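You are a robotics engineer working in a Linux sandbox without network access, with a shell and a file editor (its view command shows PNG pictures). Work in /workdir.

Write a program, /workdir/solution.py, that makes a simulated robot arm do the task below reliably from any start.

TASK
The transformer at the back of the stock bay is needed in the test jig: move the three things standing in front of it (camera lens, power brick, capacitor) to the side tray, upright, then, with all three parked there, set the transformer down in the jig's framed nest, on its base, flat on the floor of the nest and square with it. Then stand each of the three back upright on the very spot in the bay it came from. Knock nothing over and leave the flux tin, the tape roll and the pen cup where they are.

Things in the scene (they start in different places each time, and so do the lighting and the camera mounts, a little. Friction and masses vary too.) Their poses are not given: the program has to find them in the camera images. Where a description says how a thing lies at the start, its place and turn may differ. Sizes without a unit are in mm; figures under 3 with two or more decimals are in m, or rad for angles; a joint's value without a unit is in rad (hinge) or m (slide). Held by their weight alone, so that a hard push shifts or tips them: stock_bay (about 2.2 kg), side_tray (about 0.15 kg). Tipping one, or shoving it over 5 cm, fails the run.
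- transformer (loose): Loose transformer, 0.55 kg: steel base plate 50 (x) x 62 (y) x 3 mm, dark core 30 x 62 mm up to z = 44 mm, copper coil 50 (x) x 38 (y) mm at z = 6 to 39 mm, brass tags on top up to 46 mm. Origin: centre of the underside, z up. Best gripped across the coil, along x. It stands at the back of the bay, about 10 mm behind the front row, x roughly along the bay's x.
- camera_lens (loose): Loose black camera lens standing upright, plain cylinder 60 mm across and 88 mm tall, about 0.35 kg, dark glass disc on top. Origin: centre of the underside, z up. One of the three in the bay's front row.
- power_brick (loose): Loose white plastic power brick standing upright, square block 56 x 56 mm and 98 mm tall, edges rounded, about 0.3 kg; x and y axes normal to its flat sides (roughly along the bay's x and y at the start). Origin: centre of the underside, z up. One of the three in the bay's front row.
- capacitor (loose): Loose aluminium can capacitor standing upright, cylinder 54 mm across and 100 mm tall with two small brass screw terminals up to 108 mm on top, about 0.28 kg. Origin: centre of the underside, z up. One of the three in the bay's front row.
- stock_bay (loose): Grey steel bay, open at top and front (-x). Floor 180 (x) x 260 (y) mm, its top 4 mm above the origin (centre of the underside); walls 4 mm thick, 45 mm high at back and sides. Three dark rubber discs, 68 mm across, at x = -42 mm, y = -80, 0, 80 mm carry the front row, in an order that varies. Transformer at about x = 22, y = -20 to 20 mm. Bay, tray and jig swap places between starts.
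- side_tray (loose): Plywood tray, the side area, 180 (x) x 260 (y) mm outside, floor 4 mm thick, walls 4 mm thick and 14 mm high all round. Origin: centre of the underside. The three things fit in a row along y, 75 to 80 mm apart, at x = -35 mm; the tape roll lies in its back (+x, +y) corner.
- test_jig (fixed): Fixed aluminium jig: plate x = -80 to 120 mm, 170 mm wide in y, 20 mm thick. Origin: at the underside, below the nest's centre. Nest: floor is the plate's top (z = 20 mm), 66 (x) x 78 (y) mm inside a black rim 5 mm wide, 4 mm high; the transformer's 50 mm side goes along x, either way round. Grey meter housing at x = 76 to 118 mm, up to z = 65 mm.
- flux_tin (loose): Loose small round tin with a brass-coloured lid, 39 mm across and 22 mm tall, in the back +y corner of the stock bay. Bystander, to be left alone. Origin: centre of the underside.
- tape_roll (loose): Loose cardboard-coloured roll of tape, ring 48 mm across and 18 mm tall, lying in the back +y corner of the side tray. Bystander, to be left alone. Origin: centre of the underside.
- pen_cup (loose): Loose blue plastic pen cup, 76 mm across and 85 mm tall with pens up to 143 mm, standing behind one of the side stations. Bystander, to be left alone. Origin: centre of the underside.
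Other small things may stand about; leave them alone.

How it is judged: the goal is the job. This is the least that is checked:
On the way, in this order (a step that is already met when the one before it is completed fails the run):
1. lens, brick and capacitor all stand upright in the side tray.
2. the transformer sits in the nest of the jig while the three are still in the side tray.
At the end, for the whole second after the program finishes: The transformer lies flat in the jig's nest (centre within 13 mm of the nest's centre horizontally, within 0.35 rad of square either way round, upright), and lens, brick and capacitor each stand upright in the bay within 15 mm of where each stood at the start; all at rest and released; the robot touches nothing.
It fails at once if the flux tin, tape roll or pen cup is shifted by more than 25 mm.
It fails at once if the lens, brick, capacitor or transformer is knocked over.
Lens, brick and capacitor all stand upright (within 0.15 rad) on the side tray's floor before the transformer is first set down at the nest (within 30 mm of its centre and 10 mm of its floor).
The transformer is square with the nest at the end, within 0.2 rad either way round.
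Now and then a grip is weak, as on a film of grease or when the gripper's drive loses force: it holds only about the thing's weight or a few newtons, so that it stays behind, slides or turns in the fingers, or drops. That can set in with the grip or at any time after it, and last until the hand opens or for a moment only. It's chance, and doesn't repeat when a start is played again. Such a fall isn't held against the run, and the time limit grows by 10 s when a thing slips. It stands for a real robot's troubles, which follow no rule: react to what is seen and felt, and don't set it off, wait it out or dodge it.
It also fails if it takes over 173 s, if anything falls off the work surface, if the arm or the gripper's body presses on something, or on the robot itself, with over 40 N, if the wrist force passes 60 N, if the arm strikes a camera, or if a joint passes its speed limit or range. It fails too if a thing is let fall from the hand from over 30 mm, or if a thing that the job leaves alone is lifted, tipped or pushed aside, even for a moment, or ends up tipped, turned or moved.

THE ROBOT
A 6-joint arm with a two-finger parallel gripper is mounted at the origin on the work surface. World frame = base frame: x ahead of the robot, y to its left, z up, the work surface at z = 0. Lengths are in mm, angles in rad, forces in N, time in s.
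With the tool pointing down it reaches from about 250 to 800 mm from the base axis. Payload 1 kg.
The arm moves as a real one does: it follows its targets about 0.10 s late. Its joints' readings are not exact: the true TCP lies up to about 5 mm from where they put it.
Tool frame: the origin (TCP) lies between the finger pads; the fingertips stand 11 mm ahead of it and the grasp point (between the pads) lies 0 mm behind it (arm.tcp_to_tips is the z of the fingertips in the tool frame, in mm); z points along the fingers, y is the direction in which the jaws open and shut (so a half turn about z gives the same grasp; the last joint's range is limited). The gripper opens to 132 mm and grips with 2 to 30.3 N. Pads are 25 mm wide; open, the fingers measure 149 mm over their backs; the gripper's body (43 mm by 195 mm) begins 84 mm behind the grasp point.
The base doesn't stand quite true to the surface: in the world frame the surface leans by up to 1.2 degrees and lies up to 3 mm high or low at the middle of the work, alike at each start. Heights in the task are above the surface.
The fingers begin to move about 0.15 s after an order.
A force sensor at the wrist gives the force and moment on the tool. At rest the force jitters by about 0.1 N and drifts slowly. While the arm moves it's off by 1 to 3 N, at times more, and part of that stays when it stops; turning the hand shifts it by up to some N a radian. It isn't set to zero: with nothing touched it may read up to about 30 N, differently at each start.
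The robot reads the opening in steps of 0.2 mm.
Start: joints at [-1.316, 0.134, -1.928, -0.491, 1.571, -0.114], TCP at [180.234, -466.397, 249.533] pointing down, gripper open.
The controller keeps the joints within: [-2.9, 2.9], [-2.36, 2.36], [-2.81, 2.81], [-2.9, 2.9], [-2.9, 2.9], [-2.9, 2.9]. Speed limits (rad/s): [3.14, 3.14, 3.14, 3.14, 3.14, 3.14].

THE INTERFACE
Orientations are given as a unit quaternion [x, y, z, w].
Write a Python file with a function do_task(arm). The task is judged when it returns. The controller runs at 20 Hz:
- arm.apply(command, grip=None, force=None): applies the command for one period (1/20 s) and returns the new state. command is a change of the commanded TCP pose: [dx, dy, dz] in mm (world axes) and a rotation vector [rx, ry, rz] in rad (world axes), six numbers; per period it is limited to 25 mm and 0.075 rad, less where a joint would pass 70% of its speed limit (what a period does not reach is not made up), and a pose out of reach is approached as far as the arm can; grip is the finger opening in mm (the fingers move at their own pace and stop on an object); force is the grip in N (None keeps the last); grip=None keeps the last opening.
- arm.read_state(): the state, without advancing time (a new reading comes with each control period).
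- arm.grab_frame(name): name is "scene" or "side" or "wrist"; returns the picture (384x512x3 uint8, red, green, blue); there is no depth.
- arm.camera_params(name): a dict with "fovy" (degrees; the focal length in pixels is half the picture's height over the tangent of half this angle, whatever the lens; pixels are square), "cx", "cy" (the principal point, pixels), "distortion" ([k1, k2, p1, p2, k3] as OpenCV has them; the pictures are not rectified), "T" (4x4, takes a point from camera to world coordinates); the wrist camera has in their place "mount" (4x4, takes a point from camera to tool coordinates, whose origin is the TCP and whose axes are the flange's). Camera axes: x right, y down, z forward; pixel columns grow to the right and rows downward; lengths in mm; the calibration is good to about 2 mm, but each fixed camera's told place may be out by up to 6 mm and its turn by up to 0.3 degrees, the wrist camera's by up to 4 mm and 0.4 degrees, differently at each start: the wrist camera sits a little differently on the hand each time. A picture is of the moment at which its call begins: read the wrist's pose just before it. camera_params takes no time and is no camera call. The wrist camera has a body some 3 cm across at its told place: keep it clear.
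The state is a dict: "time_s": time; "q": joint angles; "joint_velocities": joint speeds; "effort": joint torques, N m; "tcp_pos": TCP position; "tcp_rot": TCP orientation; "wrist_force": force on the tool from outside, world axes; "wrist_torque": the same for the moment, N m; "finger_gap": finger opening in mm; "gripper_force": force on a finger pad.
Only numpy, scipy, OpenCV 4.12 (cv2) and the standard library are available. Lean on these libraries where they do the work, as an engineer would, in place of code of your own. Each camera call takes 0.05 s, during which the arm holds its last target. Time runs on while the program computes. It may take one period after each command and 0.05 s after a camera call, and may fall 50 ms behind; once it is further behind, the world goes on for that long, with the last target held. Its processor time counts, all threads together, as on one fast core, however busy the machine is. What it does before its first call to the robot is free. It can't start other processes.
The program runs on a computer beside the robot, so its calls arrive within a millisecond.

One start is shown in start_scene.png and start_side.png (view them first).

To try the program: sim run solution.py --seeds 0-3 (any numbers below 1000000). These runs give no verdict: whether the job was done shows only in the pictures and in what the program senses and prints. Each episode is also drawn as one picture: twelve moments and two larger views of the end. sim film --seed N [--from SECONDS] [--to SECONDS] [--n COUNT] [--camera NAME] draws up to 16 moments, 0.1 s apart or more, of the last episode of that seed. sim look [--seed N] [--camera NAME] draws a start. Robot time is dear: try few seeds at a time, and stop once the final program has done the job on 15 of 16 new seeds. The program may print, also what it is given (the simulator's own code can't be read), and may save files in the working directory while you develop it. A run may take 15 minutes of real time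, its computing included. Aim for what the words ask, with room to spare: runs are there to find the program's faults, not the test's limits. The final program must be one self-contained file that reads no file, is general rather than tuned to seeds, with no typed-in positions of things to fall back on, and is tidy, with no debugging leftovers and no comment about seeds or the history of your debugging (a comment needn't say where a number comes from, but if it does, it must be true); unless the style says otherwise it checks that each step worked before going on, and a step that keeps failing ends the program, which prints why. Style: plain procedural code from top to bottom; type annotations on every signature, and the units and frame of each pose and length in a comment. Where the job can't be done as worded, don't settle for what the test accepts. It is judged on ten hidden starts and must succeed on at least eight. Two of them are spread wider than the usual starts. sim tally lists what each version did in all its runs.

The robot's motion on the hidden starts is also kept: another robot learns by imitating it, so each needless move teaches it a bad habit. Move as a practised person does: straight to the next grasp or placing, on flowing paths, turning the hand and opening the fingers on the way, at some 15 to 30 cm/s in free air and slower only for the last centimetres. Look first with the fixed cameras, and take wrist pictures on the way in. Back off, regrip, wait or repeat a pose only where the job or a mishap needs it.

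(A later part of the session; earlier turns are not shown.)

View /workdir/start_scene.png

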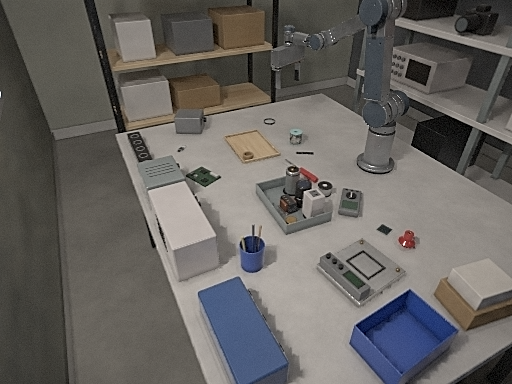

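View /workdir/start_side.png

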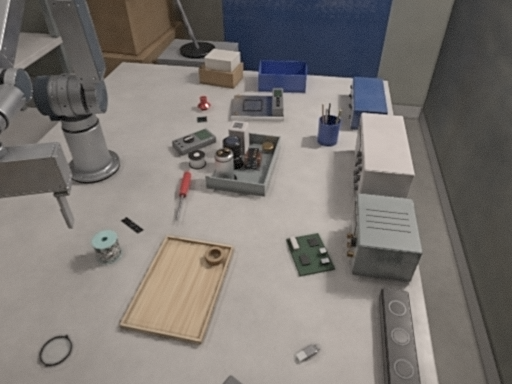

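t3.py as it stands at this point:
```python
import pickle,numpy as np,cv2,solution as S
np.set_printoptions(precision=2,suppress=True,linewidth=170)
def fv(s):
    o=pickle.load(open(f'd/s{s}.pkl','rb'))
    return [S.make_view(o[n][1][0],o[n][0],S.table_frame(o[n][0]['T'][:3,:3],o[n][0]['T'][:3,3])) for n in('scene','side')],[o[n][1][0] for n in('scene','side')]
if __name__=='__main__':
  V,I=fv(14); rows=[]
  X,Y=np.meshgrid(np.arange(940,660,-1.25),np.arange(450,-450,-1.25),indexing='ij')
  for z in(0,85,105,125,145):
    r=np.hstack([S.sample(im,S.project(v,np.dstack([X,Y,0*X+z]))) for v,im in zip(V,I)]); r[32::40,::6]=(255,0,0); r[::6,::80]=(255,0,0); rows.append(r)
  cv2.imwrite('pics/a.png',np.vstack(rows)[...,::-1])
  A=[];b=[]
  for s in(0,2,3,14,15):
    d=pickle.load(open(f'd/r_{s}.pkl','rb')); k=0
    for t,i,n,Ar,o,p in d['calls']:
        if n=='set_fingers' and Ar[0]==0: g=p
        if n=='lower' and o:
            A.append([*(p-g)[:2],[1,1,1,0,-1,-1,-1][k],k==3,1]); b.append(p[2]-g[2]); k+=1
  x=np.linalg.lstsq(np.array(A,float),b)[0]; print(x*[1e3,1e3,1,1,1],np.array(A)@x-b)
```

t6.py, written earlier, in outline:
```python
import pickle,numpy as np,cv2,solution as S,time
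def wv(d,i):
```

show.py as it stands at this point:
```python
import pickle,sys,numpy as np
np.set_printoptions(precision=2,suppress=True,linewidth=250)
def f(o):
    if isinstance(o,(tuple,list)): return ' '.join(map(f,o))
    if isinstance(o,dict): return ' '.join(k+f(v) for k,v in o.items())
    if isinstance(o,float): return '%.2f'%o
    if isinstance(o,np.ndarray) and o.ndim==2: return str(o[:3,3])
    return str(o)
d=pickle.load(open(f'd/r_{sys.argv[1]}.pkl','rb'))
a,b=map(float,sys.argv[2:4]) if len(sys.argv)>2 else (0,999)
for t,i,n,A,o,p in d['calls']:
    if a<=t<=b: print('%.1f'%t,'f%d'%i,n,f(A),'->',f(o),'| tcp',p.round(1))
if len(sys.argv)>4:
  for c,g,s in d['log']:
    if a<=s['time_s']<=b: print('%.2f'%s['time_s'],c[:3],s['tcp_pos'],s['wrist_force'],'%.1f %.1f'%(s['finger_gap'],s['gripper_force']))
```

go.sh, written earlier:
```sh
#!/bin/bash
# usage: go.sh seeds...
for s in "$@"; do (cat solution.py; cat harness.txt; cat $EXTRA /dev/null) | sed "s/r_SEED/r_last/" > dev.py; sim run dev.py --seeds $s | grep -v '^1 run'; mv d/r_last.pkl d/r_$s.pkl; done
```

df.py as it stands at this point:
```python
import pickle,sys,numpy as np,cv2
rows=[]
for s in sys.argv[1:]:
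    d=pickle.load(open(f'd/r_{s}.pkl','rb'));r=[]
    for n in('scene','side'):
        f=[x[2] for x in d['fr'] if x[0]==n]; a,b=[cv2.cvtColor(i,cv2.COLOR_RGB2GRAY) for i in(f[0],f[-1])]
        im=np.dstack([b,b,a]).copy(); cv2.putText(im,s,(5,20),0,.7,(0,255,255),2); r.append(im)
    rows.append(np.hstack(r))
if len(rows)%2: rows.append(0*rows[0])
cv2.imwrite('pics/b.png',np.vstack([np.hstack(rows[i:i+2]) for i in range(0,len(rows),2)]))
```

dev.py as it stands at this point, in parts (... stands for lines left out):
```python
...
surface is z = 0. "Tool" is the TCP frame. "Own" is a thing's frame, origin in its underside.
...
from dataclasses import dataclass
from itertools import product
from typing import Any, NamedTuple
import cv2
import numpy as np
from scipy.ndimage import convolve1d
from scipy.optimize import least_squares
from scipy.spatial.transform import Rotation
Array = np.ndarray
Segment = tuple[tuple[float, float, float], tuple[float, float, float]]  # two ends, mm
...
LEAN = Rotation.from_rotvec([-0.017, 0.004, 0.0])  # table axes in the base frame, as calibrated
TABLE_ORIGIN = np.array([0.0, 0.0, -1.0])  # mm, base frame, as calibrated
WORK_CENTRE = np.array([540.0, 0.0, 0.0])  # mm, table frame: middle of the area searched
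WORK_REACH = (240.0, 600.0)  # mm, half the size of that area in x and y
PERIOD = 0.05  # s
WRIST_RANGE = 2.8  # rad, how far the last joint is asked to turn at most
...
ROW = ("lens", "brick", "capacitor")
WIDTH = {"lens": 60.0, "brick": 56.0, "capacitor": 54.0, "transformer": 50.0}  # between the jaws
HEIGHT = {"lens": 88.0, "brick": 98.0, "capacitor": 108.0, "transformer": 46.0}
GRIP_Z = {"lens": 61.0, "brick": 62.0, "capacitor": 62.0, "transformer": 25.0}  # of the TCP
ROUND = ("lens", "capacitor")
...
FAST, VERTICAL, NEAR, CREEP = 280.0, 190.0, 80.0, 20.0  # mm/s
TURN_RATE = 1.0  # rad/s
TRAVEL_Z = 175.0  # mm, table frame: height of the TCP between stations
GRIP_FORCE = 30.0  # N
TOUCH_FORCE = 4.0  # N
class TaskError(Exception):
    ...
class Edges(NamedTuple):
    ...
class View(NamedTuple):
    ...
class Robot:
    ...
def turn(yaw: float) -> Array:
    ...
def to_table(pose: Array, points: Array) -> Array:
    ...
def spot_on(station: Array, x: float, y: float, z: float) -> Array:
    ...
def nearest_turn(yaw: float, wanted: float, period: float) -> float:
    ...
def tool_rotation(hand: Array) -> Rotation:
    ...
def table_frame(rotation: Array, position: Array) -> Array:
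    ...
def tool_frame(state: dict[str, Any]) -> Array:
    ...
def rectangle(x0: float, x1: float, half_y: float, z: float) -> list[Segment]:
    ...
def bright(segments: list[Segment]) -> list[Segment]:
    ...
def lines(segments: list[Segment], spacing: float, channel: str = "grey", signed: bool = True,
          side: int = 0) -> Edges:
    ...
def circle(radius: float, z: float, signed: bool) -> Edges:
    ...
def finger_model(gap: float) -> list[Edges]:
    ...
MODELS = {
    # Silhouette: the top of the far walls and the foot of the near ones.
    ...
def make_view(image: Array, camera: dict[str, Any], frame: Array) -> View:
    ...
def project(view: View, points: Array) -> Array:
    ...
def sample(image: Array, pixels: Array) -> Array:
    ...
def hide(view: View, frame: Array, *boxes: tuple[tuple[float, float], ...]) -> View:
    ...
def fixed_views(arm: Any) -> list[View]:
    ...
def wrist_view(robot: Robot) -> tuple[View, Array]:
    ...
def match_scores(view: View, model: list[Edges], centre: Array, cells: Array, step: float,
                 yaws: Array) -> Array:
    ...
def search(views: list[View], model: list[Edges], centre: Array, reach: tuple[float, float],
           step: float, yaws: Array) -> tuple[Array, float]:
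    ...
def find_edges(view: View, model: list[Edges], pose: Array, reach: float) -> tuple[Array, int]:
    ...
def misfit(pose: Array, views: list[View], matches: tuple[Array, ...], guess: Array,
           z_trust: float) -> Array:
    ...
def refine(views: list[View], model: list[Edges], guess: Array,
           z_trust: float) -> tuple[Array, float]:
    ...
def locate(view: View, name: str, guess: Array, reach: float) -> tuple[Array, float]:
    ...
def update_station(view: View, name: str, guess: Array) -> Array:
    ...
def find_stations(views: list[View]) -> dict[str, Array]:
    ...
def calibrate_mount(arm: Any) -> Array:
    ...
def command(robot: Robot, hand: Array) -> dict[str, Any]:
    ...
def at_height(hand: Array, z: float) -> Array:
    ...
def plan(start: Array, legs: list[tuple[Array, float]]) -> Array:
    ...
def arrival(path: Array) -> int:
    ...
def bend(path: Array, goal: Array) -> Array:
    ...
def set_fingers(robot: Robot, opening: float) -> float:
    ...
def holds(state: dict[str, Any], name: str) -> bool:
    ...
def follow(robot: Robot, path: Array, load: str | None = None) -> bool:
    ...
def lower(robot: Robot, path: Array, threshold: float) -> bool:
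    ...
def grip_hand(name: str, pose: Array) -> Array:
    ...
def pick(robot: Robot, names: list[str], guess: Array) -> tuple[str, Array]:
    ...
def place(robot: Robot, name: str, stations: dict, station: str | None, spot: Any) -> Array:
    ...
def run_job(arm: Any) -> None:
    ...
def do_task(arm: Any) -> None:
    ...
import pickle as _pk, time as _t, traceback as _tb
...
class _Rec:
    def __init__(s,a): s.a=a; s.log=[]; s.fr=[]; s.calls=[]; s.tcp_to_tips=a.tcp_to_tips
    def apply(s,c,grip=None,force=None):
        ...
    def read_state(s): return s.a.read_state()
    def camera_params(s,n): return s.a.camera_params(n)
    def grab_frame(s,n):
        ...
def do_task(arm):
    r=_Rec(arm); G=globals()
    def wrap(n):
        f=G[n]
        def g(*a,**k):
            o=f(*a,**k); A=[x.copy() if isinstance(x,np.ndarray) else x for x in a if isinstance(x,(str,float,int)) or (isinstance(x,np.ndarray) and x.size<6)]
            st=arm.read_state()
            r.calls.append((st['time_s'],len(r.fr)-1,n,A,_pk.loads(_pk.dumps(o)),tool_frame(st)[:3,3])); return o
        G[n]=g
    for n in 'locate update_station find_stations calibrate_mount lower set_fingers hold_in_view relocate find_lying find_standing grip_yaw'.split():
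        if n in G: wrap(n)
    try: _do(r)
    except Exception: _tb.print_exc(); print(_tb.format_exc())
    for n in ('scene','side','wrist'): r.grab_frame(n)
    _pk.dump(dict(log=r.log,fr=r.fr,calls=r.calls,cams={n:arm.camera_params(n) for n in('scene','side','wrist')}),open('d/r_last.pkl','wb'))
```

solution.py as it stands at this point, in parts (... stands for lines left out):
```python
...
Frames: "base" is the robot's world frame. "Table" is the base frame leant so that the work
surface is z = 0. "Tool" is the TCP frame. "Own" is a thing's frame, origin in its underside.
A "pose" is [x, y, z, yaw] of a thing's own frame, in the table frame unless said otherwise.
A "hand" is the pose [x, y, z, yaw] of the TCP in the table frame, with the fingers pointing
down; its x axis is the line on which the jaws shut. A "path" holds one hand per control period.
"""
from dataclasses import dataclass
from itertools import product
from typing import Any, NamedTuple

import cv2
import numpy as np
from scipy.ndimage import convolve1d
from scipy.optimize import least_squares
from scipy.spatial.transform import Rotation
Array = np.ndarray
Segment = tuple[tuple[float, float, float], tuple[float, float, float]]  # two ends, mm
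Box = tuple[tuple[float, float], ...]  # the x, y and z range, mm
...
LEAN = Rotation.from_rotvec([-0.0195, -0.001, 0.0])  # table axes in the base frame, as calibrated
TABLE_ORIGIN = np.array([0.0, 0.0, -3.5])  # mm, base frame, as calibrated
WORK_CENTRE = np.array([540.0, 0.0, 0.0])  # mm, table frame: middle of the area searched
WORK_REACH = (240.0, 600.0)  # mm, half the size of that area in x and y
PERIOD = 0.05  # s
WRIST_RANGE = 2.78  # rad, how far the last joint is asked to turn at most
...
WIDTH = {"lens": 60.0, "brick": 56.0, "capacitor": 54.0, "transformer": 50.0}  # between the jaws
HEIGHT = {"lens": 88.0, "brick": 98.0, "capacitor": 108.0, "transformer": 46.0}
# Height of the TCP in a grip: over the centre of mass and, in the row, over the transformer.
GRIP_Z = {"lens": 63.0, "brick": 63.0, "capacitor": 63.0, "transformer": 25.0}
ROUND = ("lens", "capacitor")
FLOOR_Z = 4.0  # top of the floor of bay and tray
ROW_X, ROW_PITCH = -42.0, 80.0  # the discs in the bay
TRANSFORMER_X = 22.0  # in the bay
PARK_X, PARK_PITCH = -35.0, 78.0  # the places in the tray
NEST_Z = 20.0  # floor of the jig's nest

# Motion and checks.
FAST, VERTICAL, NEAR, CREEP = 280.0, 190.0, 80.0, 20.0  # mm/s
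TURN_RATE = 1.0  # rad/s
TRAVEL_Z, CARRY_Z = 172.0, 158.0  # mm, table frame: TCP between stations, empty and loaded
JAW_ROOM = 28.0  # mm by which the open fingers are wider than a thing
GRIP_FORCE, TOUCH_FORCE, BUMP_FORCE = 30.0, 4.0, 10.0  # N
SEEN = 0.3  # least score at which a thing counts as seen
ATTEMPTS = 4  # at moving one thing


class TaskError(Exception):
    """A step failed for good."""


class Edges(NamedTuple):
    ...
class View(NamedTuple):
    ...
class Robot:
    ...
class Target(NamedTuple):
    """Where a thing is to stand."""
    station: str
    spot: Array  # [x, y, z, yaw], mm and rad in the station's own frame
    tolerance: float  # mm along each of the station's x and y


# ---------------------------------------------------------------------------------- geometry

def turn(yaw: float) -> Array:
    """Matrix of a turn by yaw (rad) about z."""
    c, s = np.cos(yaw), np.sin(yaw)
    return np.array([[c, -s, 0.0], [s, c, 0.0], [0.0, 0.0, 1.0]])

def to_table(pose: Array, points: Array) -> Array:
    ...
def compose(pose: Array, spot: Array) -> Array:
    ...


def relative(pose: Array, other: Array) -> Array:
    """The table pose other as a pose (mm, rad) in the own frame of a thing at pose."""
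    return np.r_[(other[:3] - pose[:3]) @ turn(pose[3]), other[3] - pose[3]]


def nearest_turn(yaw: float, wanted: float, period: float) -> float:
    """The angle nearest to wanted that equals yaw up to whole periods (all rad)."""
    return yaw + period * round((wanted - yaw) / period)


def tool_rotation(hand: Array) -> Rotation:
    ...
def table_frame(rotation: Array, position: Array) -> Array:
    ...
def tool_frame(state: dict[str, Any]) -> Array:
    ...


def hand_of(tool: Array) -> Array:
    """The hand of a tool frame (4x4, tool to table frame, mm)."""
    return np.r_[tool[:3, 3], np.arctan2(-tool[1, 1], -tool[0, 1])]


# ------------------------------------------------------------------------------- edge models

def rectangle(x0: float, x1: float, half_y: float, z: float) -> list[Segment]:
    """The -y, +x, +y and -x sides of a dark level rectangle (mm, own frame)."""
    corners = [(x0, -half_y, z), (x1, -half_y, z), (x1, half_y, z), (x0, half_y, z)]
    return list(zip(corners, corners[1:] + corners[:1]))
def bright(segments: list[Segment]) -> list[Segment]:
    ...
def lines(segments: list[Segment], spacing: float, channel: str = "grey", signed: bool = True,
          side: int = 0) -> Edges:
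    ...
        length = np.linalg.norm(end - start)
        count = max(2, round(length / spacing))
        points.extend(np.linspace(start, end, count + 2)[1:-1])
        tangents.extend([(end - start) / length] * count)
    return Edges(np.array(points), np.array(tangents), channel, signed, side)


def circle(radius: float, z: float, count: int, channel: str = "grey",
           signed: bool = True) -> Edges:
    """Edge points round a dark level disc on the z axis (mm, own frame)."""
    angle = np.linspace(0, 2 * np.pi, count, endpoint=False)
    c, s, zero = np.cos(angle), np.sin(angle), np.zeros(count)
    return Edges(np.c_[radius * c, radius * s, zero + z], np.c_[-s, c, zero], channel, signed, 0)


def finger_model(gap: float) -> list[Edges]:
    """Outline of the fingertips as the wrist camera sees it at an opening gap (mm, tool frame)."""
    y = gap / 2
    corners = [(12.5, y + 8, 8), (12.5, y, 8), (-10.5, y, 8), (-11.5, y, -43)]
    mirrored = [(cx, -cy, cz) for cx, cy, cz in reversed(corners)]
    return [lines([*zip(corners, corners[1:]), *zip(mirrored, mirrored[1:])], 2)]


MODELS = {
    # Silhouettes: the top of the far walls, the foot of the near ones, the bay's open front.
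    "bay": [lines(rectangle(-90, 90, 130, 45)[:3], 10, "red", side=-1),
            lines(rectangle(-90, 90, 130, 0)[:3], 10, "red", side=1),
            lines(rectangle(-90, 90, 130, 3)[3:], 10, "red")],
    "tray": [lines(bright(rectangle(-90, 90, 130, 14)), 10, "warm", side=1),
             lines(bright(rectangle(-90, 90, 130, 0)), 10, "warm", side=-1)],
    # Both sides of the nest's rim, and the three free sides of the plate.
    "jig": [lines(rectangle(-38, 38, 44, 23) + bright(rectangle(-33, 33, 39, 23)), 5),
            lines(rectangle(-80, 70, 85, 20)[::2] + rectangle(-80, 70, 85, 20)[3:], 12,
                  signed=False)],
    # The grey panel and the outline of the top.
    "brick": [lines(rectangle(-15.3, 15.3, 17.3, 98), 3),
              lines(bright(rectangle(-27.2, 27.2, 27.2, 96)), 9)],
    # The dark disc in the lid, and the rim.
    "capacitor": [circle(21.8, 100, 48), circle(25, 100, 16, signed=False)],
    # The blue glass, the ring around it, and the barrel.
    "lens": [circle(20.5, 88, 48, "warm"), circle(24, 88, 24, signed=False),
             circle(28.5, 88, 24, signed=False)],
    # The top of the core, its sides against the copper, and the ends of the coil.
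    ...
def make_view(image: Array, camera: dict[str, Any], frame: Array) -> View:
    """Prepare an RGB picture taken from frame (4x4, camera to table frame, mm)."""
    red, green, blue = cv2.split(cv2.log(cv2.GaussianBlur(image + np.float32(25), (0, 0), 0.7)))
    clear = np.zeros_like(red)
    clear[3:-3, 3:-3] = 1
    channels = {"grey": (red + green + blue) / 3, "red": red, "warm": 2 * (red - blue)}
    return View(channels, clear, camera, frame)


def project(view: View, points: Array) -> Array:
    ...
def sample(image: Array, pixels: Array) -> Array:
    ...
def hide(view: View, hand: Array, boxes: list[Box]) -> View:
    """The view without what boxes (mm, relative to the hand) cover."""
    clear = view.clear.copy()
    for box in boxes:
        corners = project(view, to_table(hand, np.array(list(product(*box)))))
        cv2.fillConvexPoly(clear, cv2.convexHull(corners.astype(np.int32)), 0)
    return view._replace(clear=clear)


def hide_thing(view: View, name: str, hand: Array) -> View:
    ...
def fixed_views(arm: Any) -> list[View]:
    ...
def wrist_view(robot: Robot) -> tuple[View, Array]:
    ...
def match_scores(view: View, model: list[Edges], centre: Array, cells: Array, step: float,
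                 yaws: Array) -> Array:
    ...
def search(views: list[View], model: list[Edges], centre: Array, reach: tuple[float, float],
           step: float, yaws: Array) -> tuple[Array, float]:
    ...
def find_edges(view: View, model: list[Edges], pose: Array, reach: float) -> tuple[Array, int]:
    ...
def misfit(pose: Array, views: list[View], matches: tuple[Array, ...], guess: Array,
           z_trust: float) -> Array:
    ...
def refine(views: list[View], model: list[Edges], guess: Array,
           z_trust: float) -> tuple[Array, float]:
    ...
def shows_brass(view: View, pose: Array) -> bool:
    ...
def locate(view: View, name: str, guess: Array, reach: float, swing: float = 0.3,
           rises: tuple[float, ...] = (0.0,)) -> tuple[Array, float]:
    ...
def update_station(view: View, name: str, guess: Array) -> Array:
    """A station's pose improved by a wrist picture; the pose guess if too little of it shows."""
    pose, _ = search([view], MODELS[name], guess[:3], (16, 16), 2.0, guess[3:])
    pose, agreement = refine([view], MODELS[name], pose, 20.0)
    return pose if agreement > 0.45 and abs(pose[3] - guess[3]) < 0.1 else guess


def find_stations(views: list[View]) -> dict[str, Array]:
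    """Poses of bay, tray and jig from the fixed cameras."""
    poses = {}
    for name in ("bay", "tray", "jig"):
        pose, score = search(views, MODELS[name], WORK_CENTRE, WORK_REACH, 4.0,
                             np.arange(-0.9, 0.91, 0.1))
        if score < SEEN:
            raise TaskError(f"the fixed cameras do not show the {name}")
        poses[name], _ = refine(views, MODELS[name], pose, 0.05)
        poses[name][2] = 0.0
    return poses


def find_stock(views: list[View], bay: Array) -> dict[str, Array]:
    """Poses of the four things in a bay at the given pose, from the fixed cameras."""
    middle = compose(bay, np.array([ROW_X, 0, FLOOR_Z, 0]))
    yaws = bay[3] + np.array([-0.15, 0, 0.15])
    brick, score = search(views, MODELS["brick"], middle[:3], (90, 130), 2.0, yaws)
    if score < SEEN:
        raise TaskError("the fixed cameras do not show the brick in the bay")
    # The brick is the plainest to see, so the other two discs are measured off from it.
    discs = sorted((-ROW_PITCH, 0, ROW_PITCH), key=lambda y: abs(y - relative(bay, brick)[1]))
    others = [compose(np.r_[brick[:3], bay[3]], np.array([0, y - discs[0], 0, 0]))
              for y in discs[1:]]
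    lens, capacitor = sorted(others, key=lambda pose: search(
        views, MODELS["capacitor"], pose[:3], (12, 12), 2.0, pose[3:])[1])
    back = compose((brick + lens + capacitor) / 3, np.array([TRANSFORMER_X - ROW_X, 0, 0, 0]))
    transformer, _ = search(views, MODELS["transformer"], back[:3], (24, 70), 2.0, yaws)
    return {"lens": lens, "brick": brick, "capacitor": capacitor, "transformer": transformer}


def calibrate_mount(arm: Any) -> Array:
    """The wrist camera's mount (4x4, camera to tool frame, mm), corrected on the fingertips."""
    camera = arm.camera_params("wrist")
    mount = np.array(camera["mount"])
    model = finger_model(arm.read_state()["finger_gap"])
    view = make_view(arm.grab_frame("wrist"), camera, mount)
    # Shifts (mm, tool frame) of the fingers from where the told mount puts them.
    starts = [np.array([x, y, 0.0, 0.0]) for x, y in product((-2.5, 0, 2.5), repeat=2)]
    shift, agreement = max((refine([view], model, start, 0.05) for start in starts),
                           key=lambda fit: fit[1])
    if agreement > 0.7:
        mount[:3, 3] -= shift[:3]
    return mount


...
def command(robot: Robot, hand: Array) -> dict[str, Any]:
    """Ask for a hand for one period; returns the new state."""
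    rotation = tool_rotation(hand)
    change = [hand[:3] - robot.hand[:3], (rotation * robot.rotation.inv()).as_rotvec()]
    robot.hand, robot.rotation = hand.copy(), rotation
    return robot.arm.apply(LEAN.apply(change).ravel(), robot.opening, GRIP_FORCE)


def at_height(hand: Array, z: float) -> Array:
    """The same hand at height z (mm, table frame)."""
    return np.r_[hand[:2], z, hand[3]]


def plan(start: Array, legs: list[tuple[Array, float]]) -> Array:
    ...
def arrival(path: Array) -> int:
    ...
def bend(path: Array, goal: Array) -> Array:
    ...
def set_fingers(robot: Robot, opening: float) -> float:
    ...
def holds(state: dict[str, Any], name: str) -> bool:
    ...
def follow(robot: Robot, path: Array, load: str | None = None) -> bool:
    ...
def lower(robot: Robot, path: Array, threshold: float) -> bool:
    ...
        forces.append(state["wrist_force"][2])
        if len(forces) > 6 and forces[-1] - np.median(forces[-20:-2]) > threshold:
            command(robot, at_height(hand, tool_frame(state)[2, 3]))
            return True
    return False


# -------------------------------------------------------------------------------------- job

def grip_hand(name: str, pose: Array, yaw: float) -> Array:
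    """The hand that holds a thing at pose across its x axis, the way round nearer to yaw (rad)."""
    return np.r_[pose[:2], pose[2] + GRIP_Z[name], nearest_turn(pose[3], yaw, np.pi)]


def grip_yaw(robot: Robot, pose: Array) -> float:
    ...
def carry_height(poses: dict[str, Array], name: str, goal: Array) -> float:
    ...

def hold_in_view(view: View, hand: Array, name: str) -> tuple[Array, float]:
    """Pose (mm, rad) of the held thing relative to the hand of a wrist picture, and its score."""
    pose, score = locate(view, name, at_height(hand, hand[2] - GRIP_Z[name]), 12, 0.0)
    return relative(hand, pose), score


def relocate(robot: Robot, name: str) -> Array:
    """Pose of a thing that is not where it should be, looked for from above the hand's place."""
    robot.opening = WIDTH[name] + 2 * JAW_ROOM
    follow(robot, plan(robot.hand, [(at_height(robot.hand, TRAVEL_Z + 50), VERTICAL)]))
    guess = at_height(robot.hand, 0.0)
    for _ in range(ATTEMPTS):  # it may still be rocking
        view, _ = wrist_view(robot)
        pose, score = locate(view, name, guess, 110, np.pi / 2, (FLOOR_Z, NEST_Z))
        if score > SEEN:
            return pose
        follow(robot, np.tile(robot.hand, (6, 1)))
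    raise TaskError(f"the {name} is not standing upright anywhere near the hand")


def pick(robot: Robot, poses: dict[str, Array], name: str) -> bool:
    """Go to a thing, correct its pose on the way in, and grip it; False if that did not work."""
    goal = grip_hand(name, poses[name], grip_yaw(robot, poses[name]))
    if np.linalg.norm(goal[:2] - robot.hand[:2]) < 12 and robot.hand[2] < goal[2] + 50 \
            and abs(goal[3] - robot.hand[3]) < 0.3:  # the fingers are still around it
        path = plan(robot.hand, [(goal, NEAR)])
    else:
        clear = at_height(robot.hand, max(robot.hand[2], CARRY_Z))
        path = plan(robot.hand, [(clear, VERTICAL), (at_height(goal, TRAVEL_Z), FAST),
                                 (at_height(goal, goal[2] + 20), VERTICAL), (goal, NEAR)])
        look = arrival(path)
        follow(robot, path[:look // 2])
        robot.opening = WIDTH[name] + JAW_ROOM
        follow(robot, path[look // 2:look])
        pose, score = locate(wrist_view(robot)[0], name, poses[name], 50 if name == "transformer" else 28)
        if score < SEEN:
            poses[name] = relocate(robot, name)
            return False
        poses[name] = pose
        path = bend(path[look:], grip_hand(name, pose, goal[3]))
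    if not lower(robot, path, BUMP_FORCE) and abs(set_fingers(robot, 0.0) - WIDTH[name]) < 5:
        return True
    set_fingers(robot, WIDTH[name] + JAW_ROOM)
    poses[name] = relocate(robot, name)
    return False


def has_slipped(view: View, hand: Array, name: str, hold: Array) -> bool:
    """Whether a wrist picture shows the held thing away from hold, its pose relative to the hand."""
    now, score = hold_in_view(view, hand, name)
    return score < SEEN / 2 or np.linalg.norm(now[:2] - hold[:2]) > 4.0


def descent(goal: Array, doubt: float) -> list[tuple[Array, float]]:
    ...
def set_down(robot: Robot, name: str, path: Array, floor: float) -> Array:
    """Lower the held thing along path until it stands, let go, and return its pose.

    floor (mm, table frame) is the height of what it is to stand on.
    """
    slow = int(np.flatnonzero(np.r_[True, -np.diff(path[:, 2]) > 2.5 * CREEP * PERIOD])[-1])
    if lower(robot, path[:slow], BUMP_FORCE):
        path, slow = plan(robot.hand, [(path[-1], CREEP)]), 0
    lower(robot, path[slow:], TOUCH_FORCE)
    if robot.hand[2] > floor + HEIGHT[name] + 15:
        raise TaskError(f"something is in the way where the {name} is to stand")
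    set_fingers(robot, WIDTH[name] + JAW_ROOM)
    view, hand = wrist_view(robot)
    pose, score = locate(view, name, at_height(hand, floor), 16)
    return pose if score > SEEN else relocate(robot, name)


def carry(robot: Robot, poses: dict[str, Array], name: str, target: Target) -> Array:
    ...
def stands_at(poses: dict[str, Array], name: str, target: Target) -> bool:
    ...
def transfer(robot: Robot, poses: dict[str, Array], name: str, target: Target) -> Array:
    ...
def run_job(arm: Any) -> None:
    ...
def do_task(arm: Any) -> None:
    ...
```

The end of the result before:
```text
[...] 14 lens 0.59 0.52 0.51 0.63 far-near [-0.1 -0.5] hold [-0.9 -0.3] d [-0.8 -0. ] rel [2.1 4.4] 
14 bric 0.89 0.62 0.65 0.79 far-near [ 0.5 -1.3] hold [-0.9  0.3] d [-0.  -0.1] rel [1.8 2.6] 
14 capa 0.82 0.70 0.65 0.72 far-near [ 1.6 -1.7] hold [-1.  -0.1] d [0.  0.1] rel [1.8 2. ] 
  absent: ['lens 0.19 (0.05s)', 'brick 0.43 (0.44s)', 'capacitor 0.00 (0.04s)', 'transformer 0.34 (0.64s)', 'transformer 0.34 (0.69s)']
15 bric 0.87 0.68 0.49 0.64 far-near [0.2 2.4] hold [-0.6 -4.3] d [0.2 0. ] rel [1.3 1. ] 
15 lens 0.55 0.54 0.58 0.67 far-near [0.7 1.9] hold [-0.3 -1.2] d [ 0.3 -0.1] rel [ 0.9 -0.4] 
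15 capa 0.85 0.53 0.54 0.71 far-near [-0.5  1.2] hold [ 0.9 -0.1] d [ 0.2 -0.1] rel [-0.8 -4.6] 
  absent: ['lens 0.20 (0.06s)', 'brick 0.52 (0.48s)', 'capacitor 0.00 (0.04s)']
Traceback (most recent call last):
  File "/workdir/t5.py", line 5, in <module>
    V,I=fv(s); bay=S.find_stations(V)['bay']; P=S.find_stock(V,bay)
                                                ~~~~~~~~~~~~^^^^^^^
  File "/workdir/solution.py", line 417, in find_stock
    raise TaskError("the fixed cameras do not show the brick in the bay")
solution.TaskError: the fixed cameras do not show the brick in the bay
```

```bash
cd /workdir; cat > t7.py <<'E'
from t3 import *
from t6 import wv
cv2.setNumThreads(1)
yaws=np.arange(-.9,.91,.1)
for s in range(16):
    V,I=fv(s); print(s,end=' ')
    for g in(1,.4,.2):
        W=[v._replace(channels={**v.channels,'red':v.channels['red']*g}) for v in V]
        sc=np.mean([[cv2.dilate(l,None) for l in S.match_scores(v,S.MODELS['bay'],S.WORK_CENTRE,np.array([60,150]),4.,yaws)] for v in W],0)
        a,i,j=np.unravel_index(sc.argmax(),sc.shape); b=sc.max(); sc[:,max(0,i-14):i+15,max(0,j-14):j+15]=0
        bay=np.array([300+4*i,-600+4*j,0,yaws[a]])
        try: P=S.find_stock(V,bay); e=S.relative(bay,(P['lens']+P['brick']+P['capacitor'])/3)[:2]+[42,0]
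        except S.TaskError: e=None
        print('| %.2f/%.2f'%(b,sc.max()),e,end=' ')
    print([[round(S.search(V,S.MODELS[m],P[k][:3],(20,20),2.,bay[3:])[1],2) for k in('lens','capacitor')] for m in('lens','capacitor')])
c=S.circle
def br(e): return e._replace(tangents=-e.tangents)
var={'a':S.MODELS['lens'],
'b':[c(20.5,88,48,'warm'),br(c(24,88,24)),c(28.5,88,24,signed=False),c(20.5,88,24,signed=False)],
'c':[c(20.5,88,36,'warm'),c(23.5,88,24,'warm'),br(c(24,88,24)),c(28.5,88,24,signed=False)],
'd':[c(20.5,88,36,'warm'),c(23,88,36,'warm'),br(c(24,88,36))],
'e':[c(21,88,48,'warm'),br(c(24,88,36)),c(29,88,24,signed=False)],
'f':[c(21,88,36,'warm'),c(24,88,24,'warm'),br(c(24,88,24)),c(29,88,24,signed=False),c(21,88,24,signed=False)]}
D=[]
for s in(0,2,3,14,15):
    d=pickle.load(open(f'd/r_{s}.pkl','rb')); L={c[1]:c for c in d['calls'] if c[2]=='locate'}
    for i in range(3,28,4):
        if i+3 in L and L[i+1][3][0]=='lens': g=L[i+1][4][0].copy(); g[2]=4; D.append((g,[wv(d,i+k) for k in range(4)],wv(d,15)))
for k,m in var.items():
    S.MODELS['lens']=m; R=[]
    for g,w,ab in D:
        p,a=S.locate(w[0][0],'lens',g,28); p2,_=S.locate(w[1][0],'lens',g,12); h1,b=S.hold_in_view(*w[1],'lens'); h2,cc=S.hold_in_view(*w[2],'lens'); q,e=S.locate(w[3][0],'lens',S.at_height(w[3][1],4),16)
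        R.append([a*100,min(b,cc,e)*100,np.linalg.norm((p-p2)[:2]),np.linalg.norm((h2-h1)[:2]),abs(h1[0]),100*S.locate(ab[0],'lens',S.at_height(ab[1],4),110)[1]])
    R=np.array(R); print(k,R.min(0)[:2],R.max(0)[2:],R.mean(0))
E
python3 t7.py
```

```text
0 | 0.56/0.42 [-5.2  6.2] | 0.41/0.30 [-3.   2.9] | 0.28/0.19 [-3.   2.9] [[0.34, 0.21], [0.33, 0.45]]
1 | 0.58/0.39 [-6.   0.6] | 0.46/0.30 [-6.   0.6] | 0.33/0.21 [ 2.  -0.2] [[0.53, 0.18], [0.4, 0.77]]
2 | 0.55/0.40 [-1.7  4.1] | 0.44/0.32 [-1.7 -3.2] | 0.31/0.23 [-1.7 -3.2] [[0.41, 0.13], [0.24, 0.74]]
3 | 0.60/0.45 [ 0. -2.] | 0.51/0.35 [ 0. -2.] | 0.37/0.26 [ 0. -2.] [[0.51, 0.17], [0.34, 0.74]]
4 | 0.67/0.48 [ 3.  -1.6] | 0.50/0.33 [1.8 2.2] | 0.33/0.22 [1.8 2.2] [[0.06, 0.17], [0.04, 0.78]]
5 | 0.60/0.44 [-20.2   8.6] | 0.47/0.31 [-20.2   8.6] | 0.32/0.20 [-20.2   8.6] [[0.41, 0.14], [0.29, 0.45]]
6 | 0.55/0.41 [ 3.4 14.1] | 0.46/0.32 [ 3.  10.1] | 0.33/0.23 [ 3.  10.1] [[0.47, 0.15], [0.26, 0.79]]
7 | 0.62/0.42 [-1.2  8.6] | 0.53/0.35 [-1.6  4.6] | 0.40/0.25 [-1.6  4.6] [[0.49, 0.18], [0.33, 0.7]]
8 | 0.54/0.40 [-30.   6.] | 0.41/0.30 [-30.   2.] | 0.27/0.20 [-30.   2.] [[0.39, 0.26], [0.23, 0.57]]
9 | 0.51/0.37 [-18.8   2.3] | 0.34/0.27 [-18.8   2.3] | 0.21/0.20 [-15.7   7. ] [[0.29, 0.18], [0.24, 0.66]]
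10 | 0.51/0.34 [-2.6  1.1] | 0.37/0.23 [-2.6  1.1] | 0.24/0.15 [-2.6  1.1] [[0.32, 0.13], [0.3, 0.65]]
11 | 0.66/0.52 [ 6.1 -0.8] | 0.51/0.38 [ 6.1 -0.8] | 0.35/0.26 [ 2.1 -0. ] [[0.5, 0.18], [0.36, 0.49]]
12 | 0.56/0.43 [  3.  -14.6] | 0.46/0.35 [  3.3 -23.5] | 0.33/0.24 [  3.3 -23.5] [[0.5, 0.1], [0.18, 0.61]]
13 | 0.59/0.45 [4.1 0.8] | 0.50/0.35 [ 3.3 -3.1] | 0.37/0.25 [ 3.3 -3.1] [[0.43, 0.16], [0.21, 0.8]]
14 | 0.46/0.44 None | 0.33/0.32 [19.9  2. ] | 0.24/0.20 [19.9  2. ] [[0.35, 0.08], [0.17, 0.72]]
15 | 0.68/0.55 [2. 4.] | 0.60/0.45 [2. 4.] | 0.47/0.34 [ 2. -0.] [[0.46, 0.13], [0.33, 0.71]]
a [41.5 28.3] [ 4.8  9.1  3.6 22.2] [57.3 47.7  1.7  1.9  1.1 18.8]
b [36.7 27.5] [ 4.5  4.7  4.1 18.4] [53.4 45.2  1.3  1.5  1.  17.3]
c [45.1 25.8] [ 7.4  4.9  3.5 17.5] [60.7 47.1  1.8  0.9  0.9 16.3]
d [41.9 28.8] [ 5.5  4.2  1.2 23.4] [60.9 49.8  1.9  0.8  0.7 20. ]
e [43.6 28.5] [ 5.4  5.1  2.7 20. ] [59.7 46.   1.5  2.   0.8 19.1]
f [42.7 30.6] [ 1.8  2.6  2.  16.8] [54.5 43.5  1.   0.9  0.5 15.5]
```

```bash
cd /workdir; cat > t8.py <<'E'
from t3 import *
import time
cv2.setNumThreads(1)
yaws=np.arange(-.6,.61,.3)
for s in range(16):
    V,I=fv(s); print(s,end=' '); t=time.process_time()
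    f=lambda n,y:np.mean([[cv2.dilate(l,None) for l in S.match_scores(v,S.MODELS[n],S.WORK_CENTRE+[0,0,4],np.array([80,200]),3.,y)] for v in V],0).max(0)
    sc=f('brick',yaws); i,j=np.unravel_index(sc.argmax(),sc.shape); b=sc.max(); sc[max(0,i-10):i+11,max(0,j-10):j+11]=0
    print('%.2f/%.2f'%(b,sc.max()),300+3*i,-600+3*j,'%.2fs'%(time.process_time()-t),end=' ')
    st=S.find_stations(V)
    W=[S.hide(S.hide(v._replace(channels={**v.channels,'red':v.channels['red']*.4}),st['tray'],[((-95,95),(-135,135),(0,14))]),st['jig'],[((-85,125),(-90,90),(0,25)),((76,120),(-85,85),(0,70))]) for v in V]
    sc=np.mean([[cv2.dilate(l,None) for l in S.match_scores(v,S.MODELS['bay'],S.WORK_CENTRE,np.array([60,150]),4.,np.arange(-.9,.91,.1))] for v in W],0)
    a,i,j=np.unravel_index(sc.argmax(),sc.shape); b=sc.max(); sc[:,max(0,i-14):i+15,max(0,j-14):j+15]=0
    print('| %.2f/%.2f'%(b,sc.max()),300+4*i,-600+4*j)
E
python3 t8.py
```

```text
0 0.78/0.64 399 -441 0.14s | 0.41/0.30 480 -400
1 0.71/0.51 399 204 0.14s | 0.46/0.27 452 208
2 0.70/0.61 489 -150 0.13s | 0.44/0.30 564 -92
3 0.69/0.47 462 369 0.13s | 0.51/0.35 504 292
4 0.83/0.50 528 159 0.13s | 0.48/0.33 544 68
5 0.64/0.51 465 -375 0.12s | 0.47/0.30 544 -316
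6 0.68/0.53 459 -285 0.13s | 0.46/0.32 508 -372
7 0.76/0.57 489 -225 0.14s | 0.51/0.35 540 -308
8 0.80/0.63 429 -99 0.15s | 0.37/0.23 500 -24
9 0.61/0.49 450 -414 0.12s | 0.34/0.24 512 -428
10 0.82/0.50 408 -210 0.13s | 0.37/0.23 448 -228
11 0.83/0.58 552 24 0.12s | 0.51/0.37 572 112
12 0.83/0.50 477 -261 0.14s | 0.46/0.35 484 -328
13 0.73/0.51 444 -276 0.12s | 0.50/0.35 500 -344
14 0.58/0.47 549 297 0.12s | 0.33/0.23 572 296
15 0.80/0.53 618 51 0.12s | 0.60/0.45 660 128
```

```bash
cd /workdir; cat > ed.py <<'E'
s=open('solution.py').read()
def rep(a,b):
    global s
    assert s.count(a)==1,(a,s.count(a)); s=s.replace(a,b)
def between(a,b,new):
    global s
    i=s.index(a); j=s.index(b,i) if b else len(s); s=s[:i]+new+s[j:]
def save(): open('solution.py','w').write(s)
E
python3 - <<'E'
from ed import *
between('    "lens": [circle','    # The top of the core','''    "lens": [circle(21, 88, 36, "warm"), circle(21, 88, 24, signed=False),
             circle(24, 88, 24, "warm"), circle(24, 88, 24, sense=-1),
             circle(29, 88, 24, signed=False)],
''')
between("def circle","def finger_model",'''def circle(radius: float, z: float, count: int, channel: str = "grey", signed: bool = True,
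           sense: int = 1) -> Edges:
    """Edge points round a level disc on the z axis (mm, own frame); sense -1 for a bright one."""
    angle = np.linspace(0, 2 * np.pi, count, endpoint=False)
    c, s, zero = np.cos(angle), np.sin(angle), np.zeros(count)
    points = np.c_[radius * c, radius * s, zero + z]
    return Edges(points, sense * np.c_[-s, c, zero], channel, signed, 0)


''')
rep('''    channels = {"grey": (red + green + blue) / 3, "red": red,''','''    # "red" is scaled down so that soft shadows count for less than the bay's own outline.
    channels = {"grey": (red + green + blue) / 3, "red": 0.4 * red,''')
rep("30.0, 4.0, 10.0","22.0, 4.0, 10.0")
rep("SEEN = 0.3  # least score at which a thing counts as seen\n",'''# Least scores at which a thing counts as seen: by the fixed cameras, from above by the wrist
# camera, and as a share of the latter when the thing is between the fingers.
SEEN_FIXED = 0.22
SEEN = {"lens": 0.28, "brick": 0.62, "capacitor": 0.55, "transformer": 0.52}
CLOSE_UP = 0.6
''')
between("def find_stations","def calibrate_mount",'''def find_stations(views: list[View]) -> dict[str, Array]:
    """Poses of tray, jig and bay from the fixed cameras; each is masked out once it is found."""
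    poses = {}
    for name, boxes in STATION_BOXES.items():
        pose, score = search(views, MODELS[name], WORK_CENTRE, WORK_REACH, 4.0,
                             np.arange(-0.9, 0.91, 0.1))
        if score < SEEN_FIXED:
            raise TaskError(f"the fixed cameras do not show the {name}")
        poses[name] = at_height(refine(views, MODELS[name], pose, 0.05)[0], 0.0)
        views = [hide(view, poses[name], boxes) for view in views]
    return poses


def find_stock(views: list[View], bay: Array) -> dict[str, Array]:
    """Poses of the four things in a bay at about the given pose, from the fixed cameras."""
    middle = compose(bay, np.array([ROW_X, 0, FLOOR_Z, 0]))
    yaws = bay[3] + np.array([-0.15, 0, 0.15])
    brick, score = search(views, MODELS["brick"], middle[:3], (100, 140), 2.0, yaws)
    if score < SEEN_FIXED:
        raise TaskError("the fixed cameras do not show the brick in the bay")

    # The brick is the plainest to see: measure each possible order of the row off from it.
    rows = []
    for brick_y, *other_ys in permutations((-ROW_PITCH, 0.0, ROW_PITCH)):
        middle = compose(np.r_[brick[:3], bay[3]], np.array([0, -brick_y, 0, 0]))
        row, total = {"brick": brick}, -abs(relative(bay, middle)[1]) / 200
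        for name, y in zip(ROUND, other_ys):
            disc = to_table(middle, np.array([0, y, 0]))
            row[name], score = search(views, MODELS[name], disc, (18, 18), 2.0, bay[3:])
            total += score
        rows.append((total, middle, row))
    _, middle, row = max(rows, key=lambda entry: entry[0])

    back = to_table(middle, np.array([TRANSFORMER_X - ROW_X, 0, 0]))
    return row | {"transformer": search(views, MODELS["transformer"], back, (24, 70), 2.0, yaws)[0]}


''')
rep("import product","import permutations, product")
rep("NEST_Z = 20.0  # floor of the jig's nest\n",'''NEST_Z = 20.0  # floor of the jig's nest
STATION_BOXES = {"tray": [((-95, 95), (-135, 135), (0, 14))],
                 "jig": [((-85, 125), (-90, 90), (0, 25)), ((76, 120), (-85, 85), (0, 70))],
                 "bay": [((-95, 95), (-135, 135), (0, 45))]}
''')
between("def hide(","    clear = view.clear.copy()",'''def hide(view: View, pose: Array, boxes: list[Box]) -> View:
    """The view without what boxes (mm, own frame of a thing or hand at pose) cover."""
''')
rep("to_table(hand, np.array(list(","to_table(pose, np.array(list(")
between("def at_height","def plan","")
rep("def nearest_turn",'''def at_height(pose: Array, z: float) -> Array:
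    """The same pose or hand at height z (mm, table frame)."""
    return np.r_[pose[:2], z, pose[3]]


def nearest_turn''')
between("def lower","# ------------------------------------------------------------------------------"+"-------- job",'''def lower(robot: Robot, path: Array, threshold: float, load: str | None = None) -> bool:
    """Follow a path down; stop and return True at a push of threshold (N) or if load is lost."""
    forces = [robot.arm.read_state()["wrist_force"][2]]
    for hand in path:
        state = command(robot, hand)
        forces.append(state["wrist_force"][2])
        pushed = len(forces) > 3 and forces[-1] - np.median(forces[-20:-2]) > threshold
        if pushed or (load and not holds(state, load)):
            command(robot, at_height(hand, tool_frame(state)[2, 3]))
            return True
    return False


''')
between("def relocate","def has_slipped",'''def relocate(robot: Robot, name: str) -> Array:
    """Pose of a thing that is not where it should be, sought from ever higher over the hand."""
    robot.opening = WIDTH[name] + 2 * JAW_ROOM
    for z in (TRAVEL_Z, TRAVEL_Z + 60, TRAVEL_Z + 120):
        follow(robot, plan(robot.hand, [(at_height(robot.hand, max(z, robot.hand[2])), VERTICAL)]))
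        view, hand = wrist_view(robot)
        pose, score = locate(view, name, at_height(hand, 0), 0.6 * z, np.pi / 2, (FLOOR_Z, NEST_Z))
        if score > SEEN[name]:
            return pose
    raise TaskError(f"the {name} is not standing upright anywhere near the hand")


def reach_for(robot: Robot, poses: dict[str, Array], name: str) -> bool:
    """Bring the open fingers around a thing, correcting its pose on the way in; True if done."""
    goal = grip_hand(name, poses[name], grip_yaw(robot, poses[name]))
    if np.all(np.abs(goal - robot.hand) < [10, 10, 50, 0.3]):  # just let go of, and seen since
        return not lower(robot, plan(robot.hand, [(goal, NEAR)]), BUMP_FORCE)
    clear = at_height(robot.hand, max(robot.hand[2], CARRY_Z))
    path = plan(robot.hand, [(clear, VERTICAL), (at_height(goal, TRAVEL_Z), FAST),
                             (at_height(goal, goal[2] + 20), VERTICAL), (goal, NEAR)])
    look = arrival(path)
    follow(robot, path[:look // 2])
    robot.opening = WIDTH[name] + JAW_ROOM
    follow(robot, path[look // 2:look])
    pose, score = locate(wrist_view(robot)[0], name, poses[name], 40)
    if score < SEEN[name]:
        return False
    poses[name] = pose
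    return not lower(robot, bend(path[look:], grip_hand(name, pose, goal[3])), BUMP_FORCE)


def pick(robot: Robot, poses: dict[str, Array], name: str) -> bool:
    """Grip a thing; if that does not work, find it afresh and return False."""
    if reach_for(robot, poses, name) and abs(set_fingers(robot, 0.0) - WIDTH[name]) < 5:
        return True
    set_fingers(robot, WIDTH[name] + JAW_ROOM)
    poses[name] = relocate(robot, name)
    return False


''')
rep("score < SEEN / 2","score < CLOSE_UP * SEEN[name]")
rep("score > SEEN else","score > CLOSE_UP * SEEN[name] else")
rep("path[:slow], BUMP_FORCE)","path[:slow], BUMP_FORCE, name)")
rep('''    lower(robot, path[slow:], TOUCH_FORCE)
''','''    lower(robot, path[slow:], TOUCH_FORCE, name)
    if not holds(robot.arm.read_state(), name):
        print(f"The {name} fell from the fingers.")
        return relocate(robot, name)
''')
save()
E
sed -i 's/find_lying find_standing grip_yaw/find_stock has_slipped/' harness.txt
./go.sh 8 12 15 5 9 1; sim tally | tail -2; for s in 8 12 15 5 9 1; do echo == $s; python3 show.py $s | grep -E 'locate.* (40|16) ->' | sed -E 's/.*locate (....).*\] ([0-9.]+) \|.*/\1 \2/' | tr '\n' ' '; echo; done
cat > fin.py <<'E'
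import pickle,sys,numpy as np,cv2,solution as S
rows=[]
for s in sys.argv[1:]:
    d=pickle.load(open(f'd/r_{s}.pkl','rb')); st=d['calls'][0][4]; r=[]
    n='side' if st['bay'][1]<0 else 'scene'; c=d['cams'][n]; f=[x[2] for x in d['fr'] if x[0]==n]
    v=S.make_view(f[0],c,S.table_frame(c['T'][:3,:3],c['T'][:3,3])); u=tuple(map(float,S.project(v,st['bay'][:3]+[-20,0,50])))
    r=[cv2.resize(cv2.getRectSubPix(i,(120,120),u),(240,240),interpolation=cv2.INTER_CUBIC) for i in(f[0],f[-1])]
    k=[c[1] for c in d['calls'] if c[2]=='locate' and c[3][0]=='transformer']
    r.append(d['fr'][k[-1]][2][120:360,105:345] if k else 0*r[0]); r=np.hstack(r); cv2.putText(r,s,(5,20),0,.7,(255,255,0),2); rows.append(r)
if len(rows)%2: rows.append(0*rows[0])
cv2.imwrite('pics/b.png',np.vstack([np.hstack(rows[i:i+2]) for i in range(0,len(rows),2)])[...,::-1])
E
python3 fin.py 8 12 15 5 9 1
```

View /workdir/pics/b.png

```text
seed 8: ran (54.53 s, 1.43 s of it while the program computed)
  peaks (forces smoothed over 0.04 s; joint_speed as a share of its limit): {'wrist_N': 19.29, 'joint_speed': 0.32}
  printed:
    Done: the transformer is in the jig and the front row is back in the bay.
seed 8 drawn, picture: /workdir/pics/film_25_8.png
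seed 12: ran (70.99 s, 1.39 s of it while the program computed)
  peaks (forces smoothed over 0.04 s; joint_speed as a share of its limit): {'wrist_N': 10.73, 'joint_speed': 0.41}
  printed:
    Done: the transformer is in the jig and the front row is back in the bay.
seed 12 drawn, picture: /workdir/pics/film_26_12.png
seed 15: ran (57.44 s, 1.39 s of it while the program computed)
  peaks (forces smoothed over 0.04 s; joint_speed as a share of its limit): {'wrist_N': 12.75, 'joint_speed': 0.27}
  printed:
    Done: the transformer is in the jig and the front row is back in the bay.
seed 15 drawn, picture: /workdir/pics/film_27_15.png
seed 5: ran (57.38 s, 1.43 s of it while the program computed)
  peaks (forces smoothed over 0.04 s; joint_speed as a share of its limit): {'wrist_N': 14.07, 'joint_speed': 0.3}
  printed:
    Done: the transformer is in the jig and the front row is back in the bay.
seed 5 drawn, picture: /workdir/pics/film_28_5.png
seed 9: ran (69.46 s, 1.36 s of it while the program computed)
  peaks (forces smoothed over 0.04 s; joint_speed as a share of its limit): {'wrist_N': 14.13, 'joint_speed': 0.32}
  printed:
    Done: the transformer is in the jig and the front row is back in the bay.
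seed 9 drawn, picture: /workdir/pics/film_29_9.png
seed 1: ran (60.52 s, 1.37 s of it while the program computed)
  peaks (forces smoothed over 0.04 s; joint_speed as a share of its limit): {'wrist_N': 14.84, 'joint_speed': 0.29}
  printed:
    Done: the transformer is in the jig and the front row is back in the bay.
seed 1 drawn, picture: /workdir/pics/film_30_1.png
version 5, dev.py: 6 runs, on seeds 1,5,8-9,12,15; peak wrist force 19 N, highest fall 0 mm, largest shift of a thing to be left alone 7 mm
The program as it stands hasn't run.
== 8
bric 0.89 bric 0.69 lens 0.54 lens 0.65 capa 0.88 capa 0.85 tran 0.78 tran 0.92 capa 0.88 capa 0.86 lens 0.56 lens 0.57 bric 0.91 bric 0.86 
== 12
bric 0.88 bric 0.79 capa 0.93 capa 0.76 lens 0.68 lens 0.61 tran 0.77 tran 0.87 lens 0.59 lens 0.70 capa 0.91 capa 0.77 bric 0.89 bric 0.69 
== 15
bric 0.86 bric 0.66 lens 0.50 lens 0.63 capa 0.82 capa 0.72 tran 0.54 tran 0.75 capa 0.77 capa 0.73 lens 0.51 lens 0.61 bric 0.85 bric 0.83 
== 5
capa 0.89 capa 0.72 lens 0.51 lens 0.60 bric 0.95 bric 0.71 tran 0.81 tran 0.87 bric 0.91 bric 0.87 lens 0.52 lens 0.58 capa 0.90 capa 0.80 
== 9
lens 0.51 lens 0.57 bric 0.92 bric 0.71 capa 0.86 capa 0.72 tran 0.77 tran 0.81 capa 0.93 capa 0.73 bric 0.86 bric 0.83 lens 0.53 lens 0.58 
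== 1
lens 0.61 lens 0.66 bric 0.94 bric 0.57 capa 0.90 capa 0.82 tran 0.69 tran 0.73 capa 0.87 capa 0.86 bric 0.80 bric 0.79 lens 0.65 lens 0.62
```

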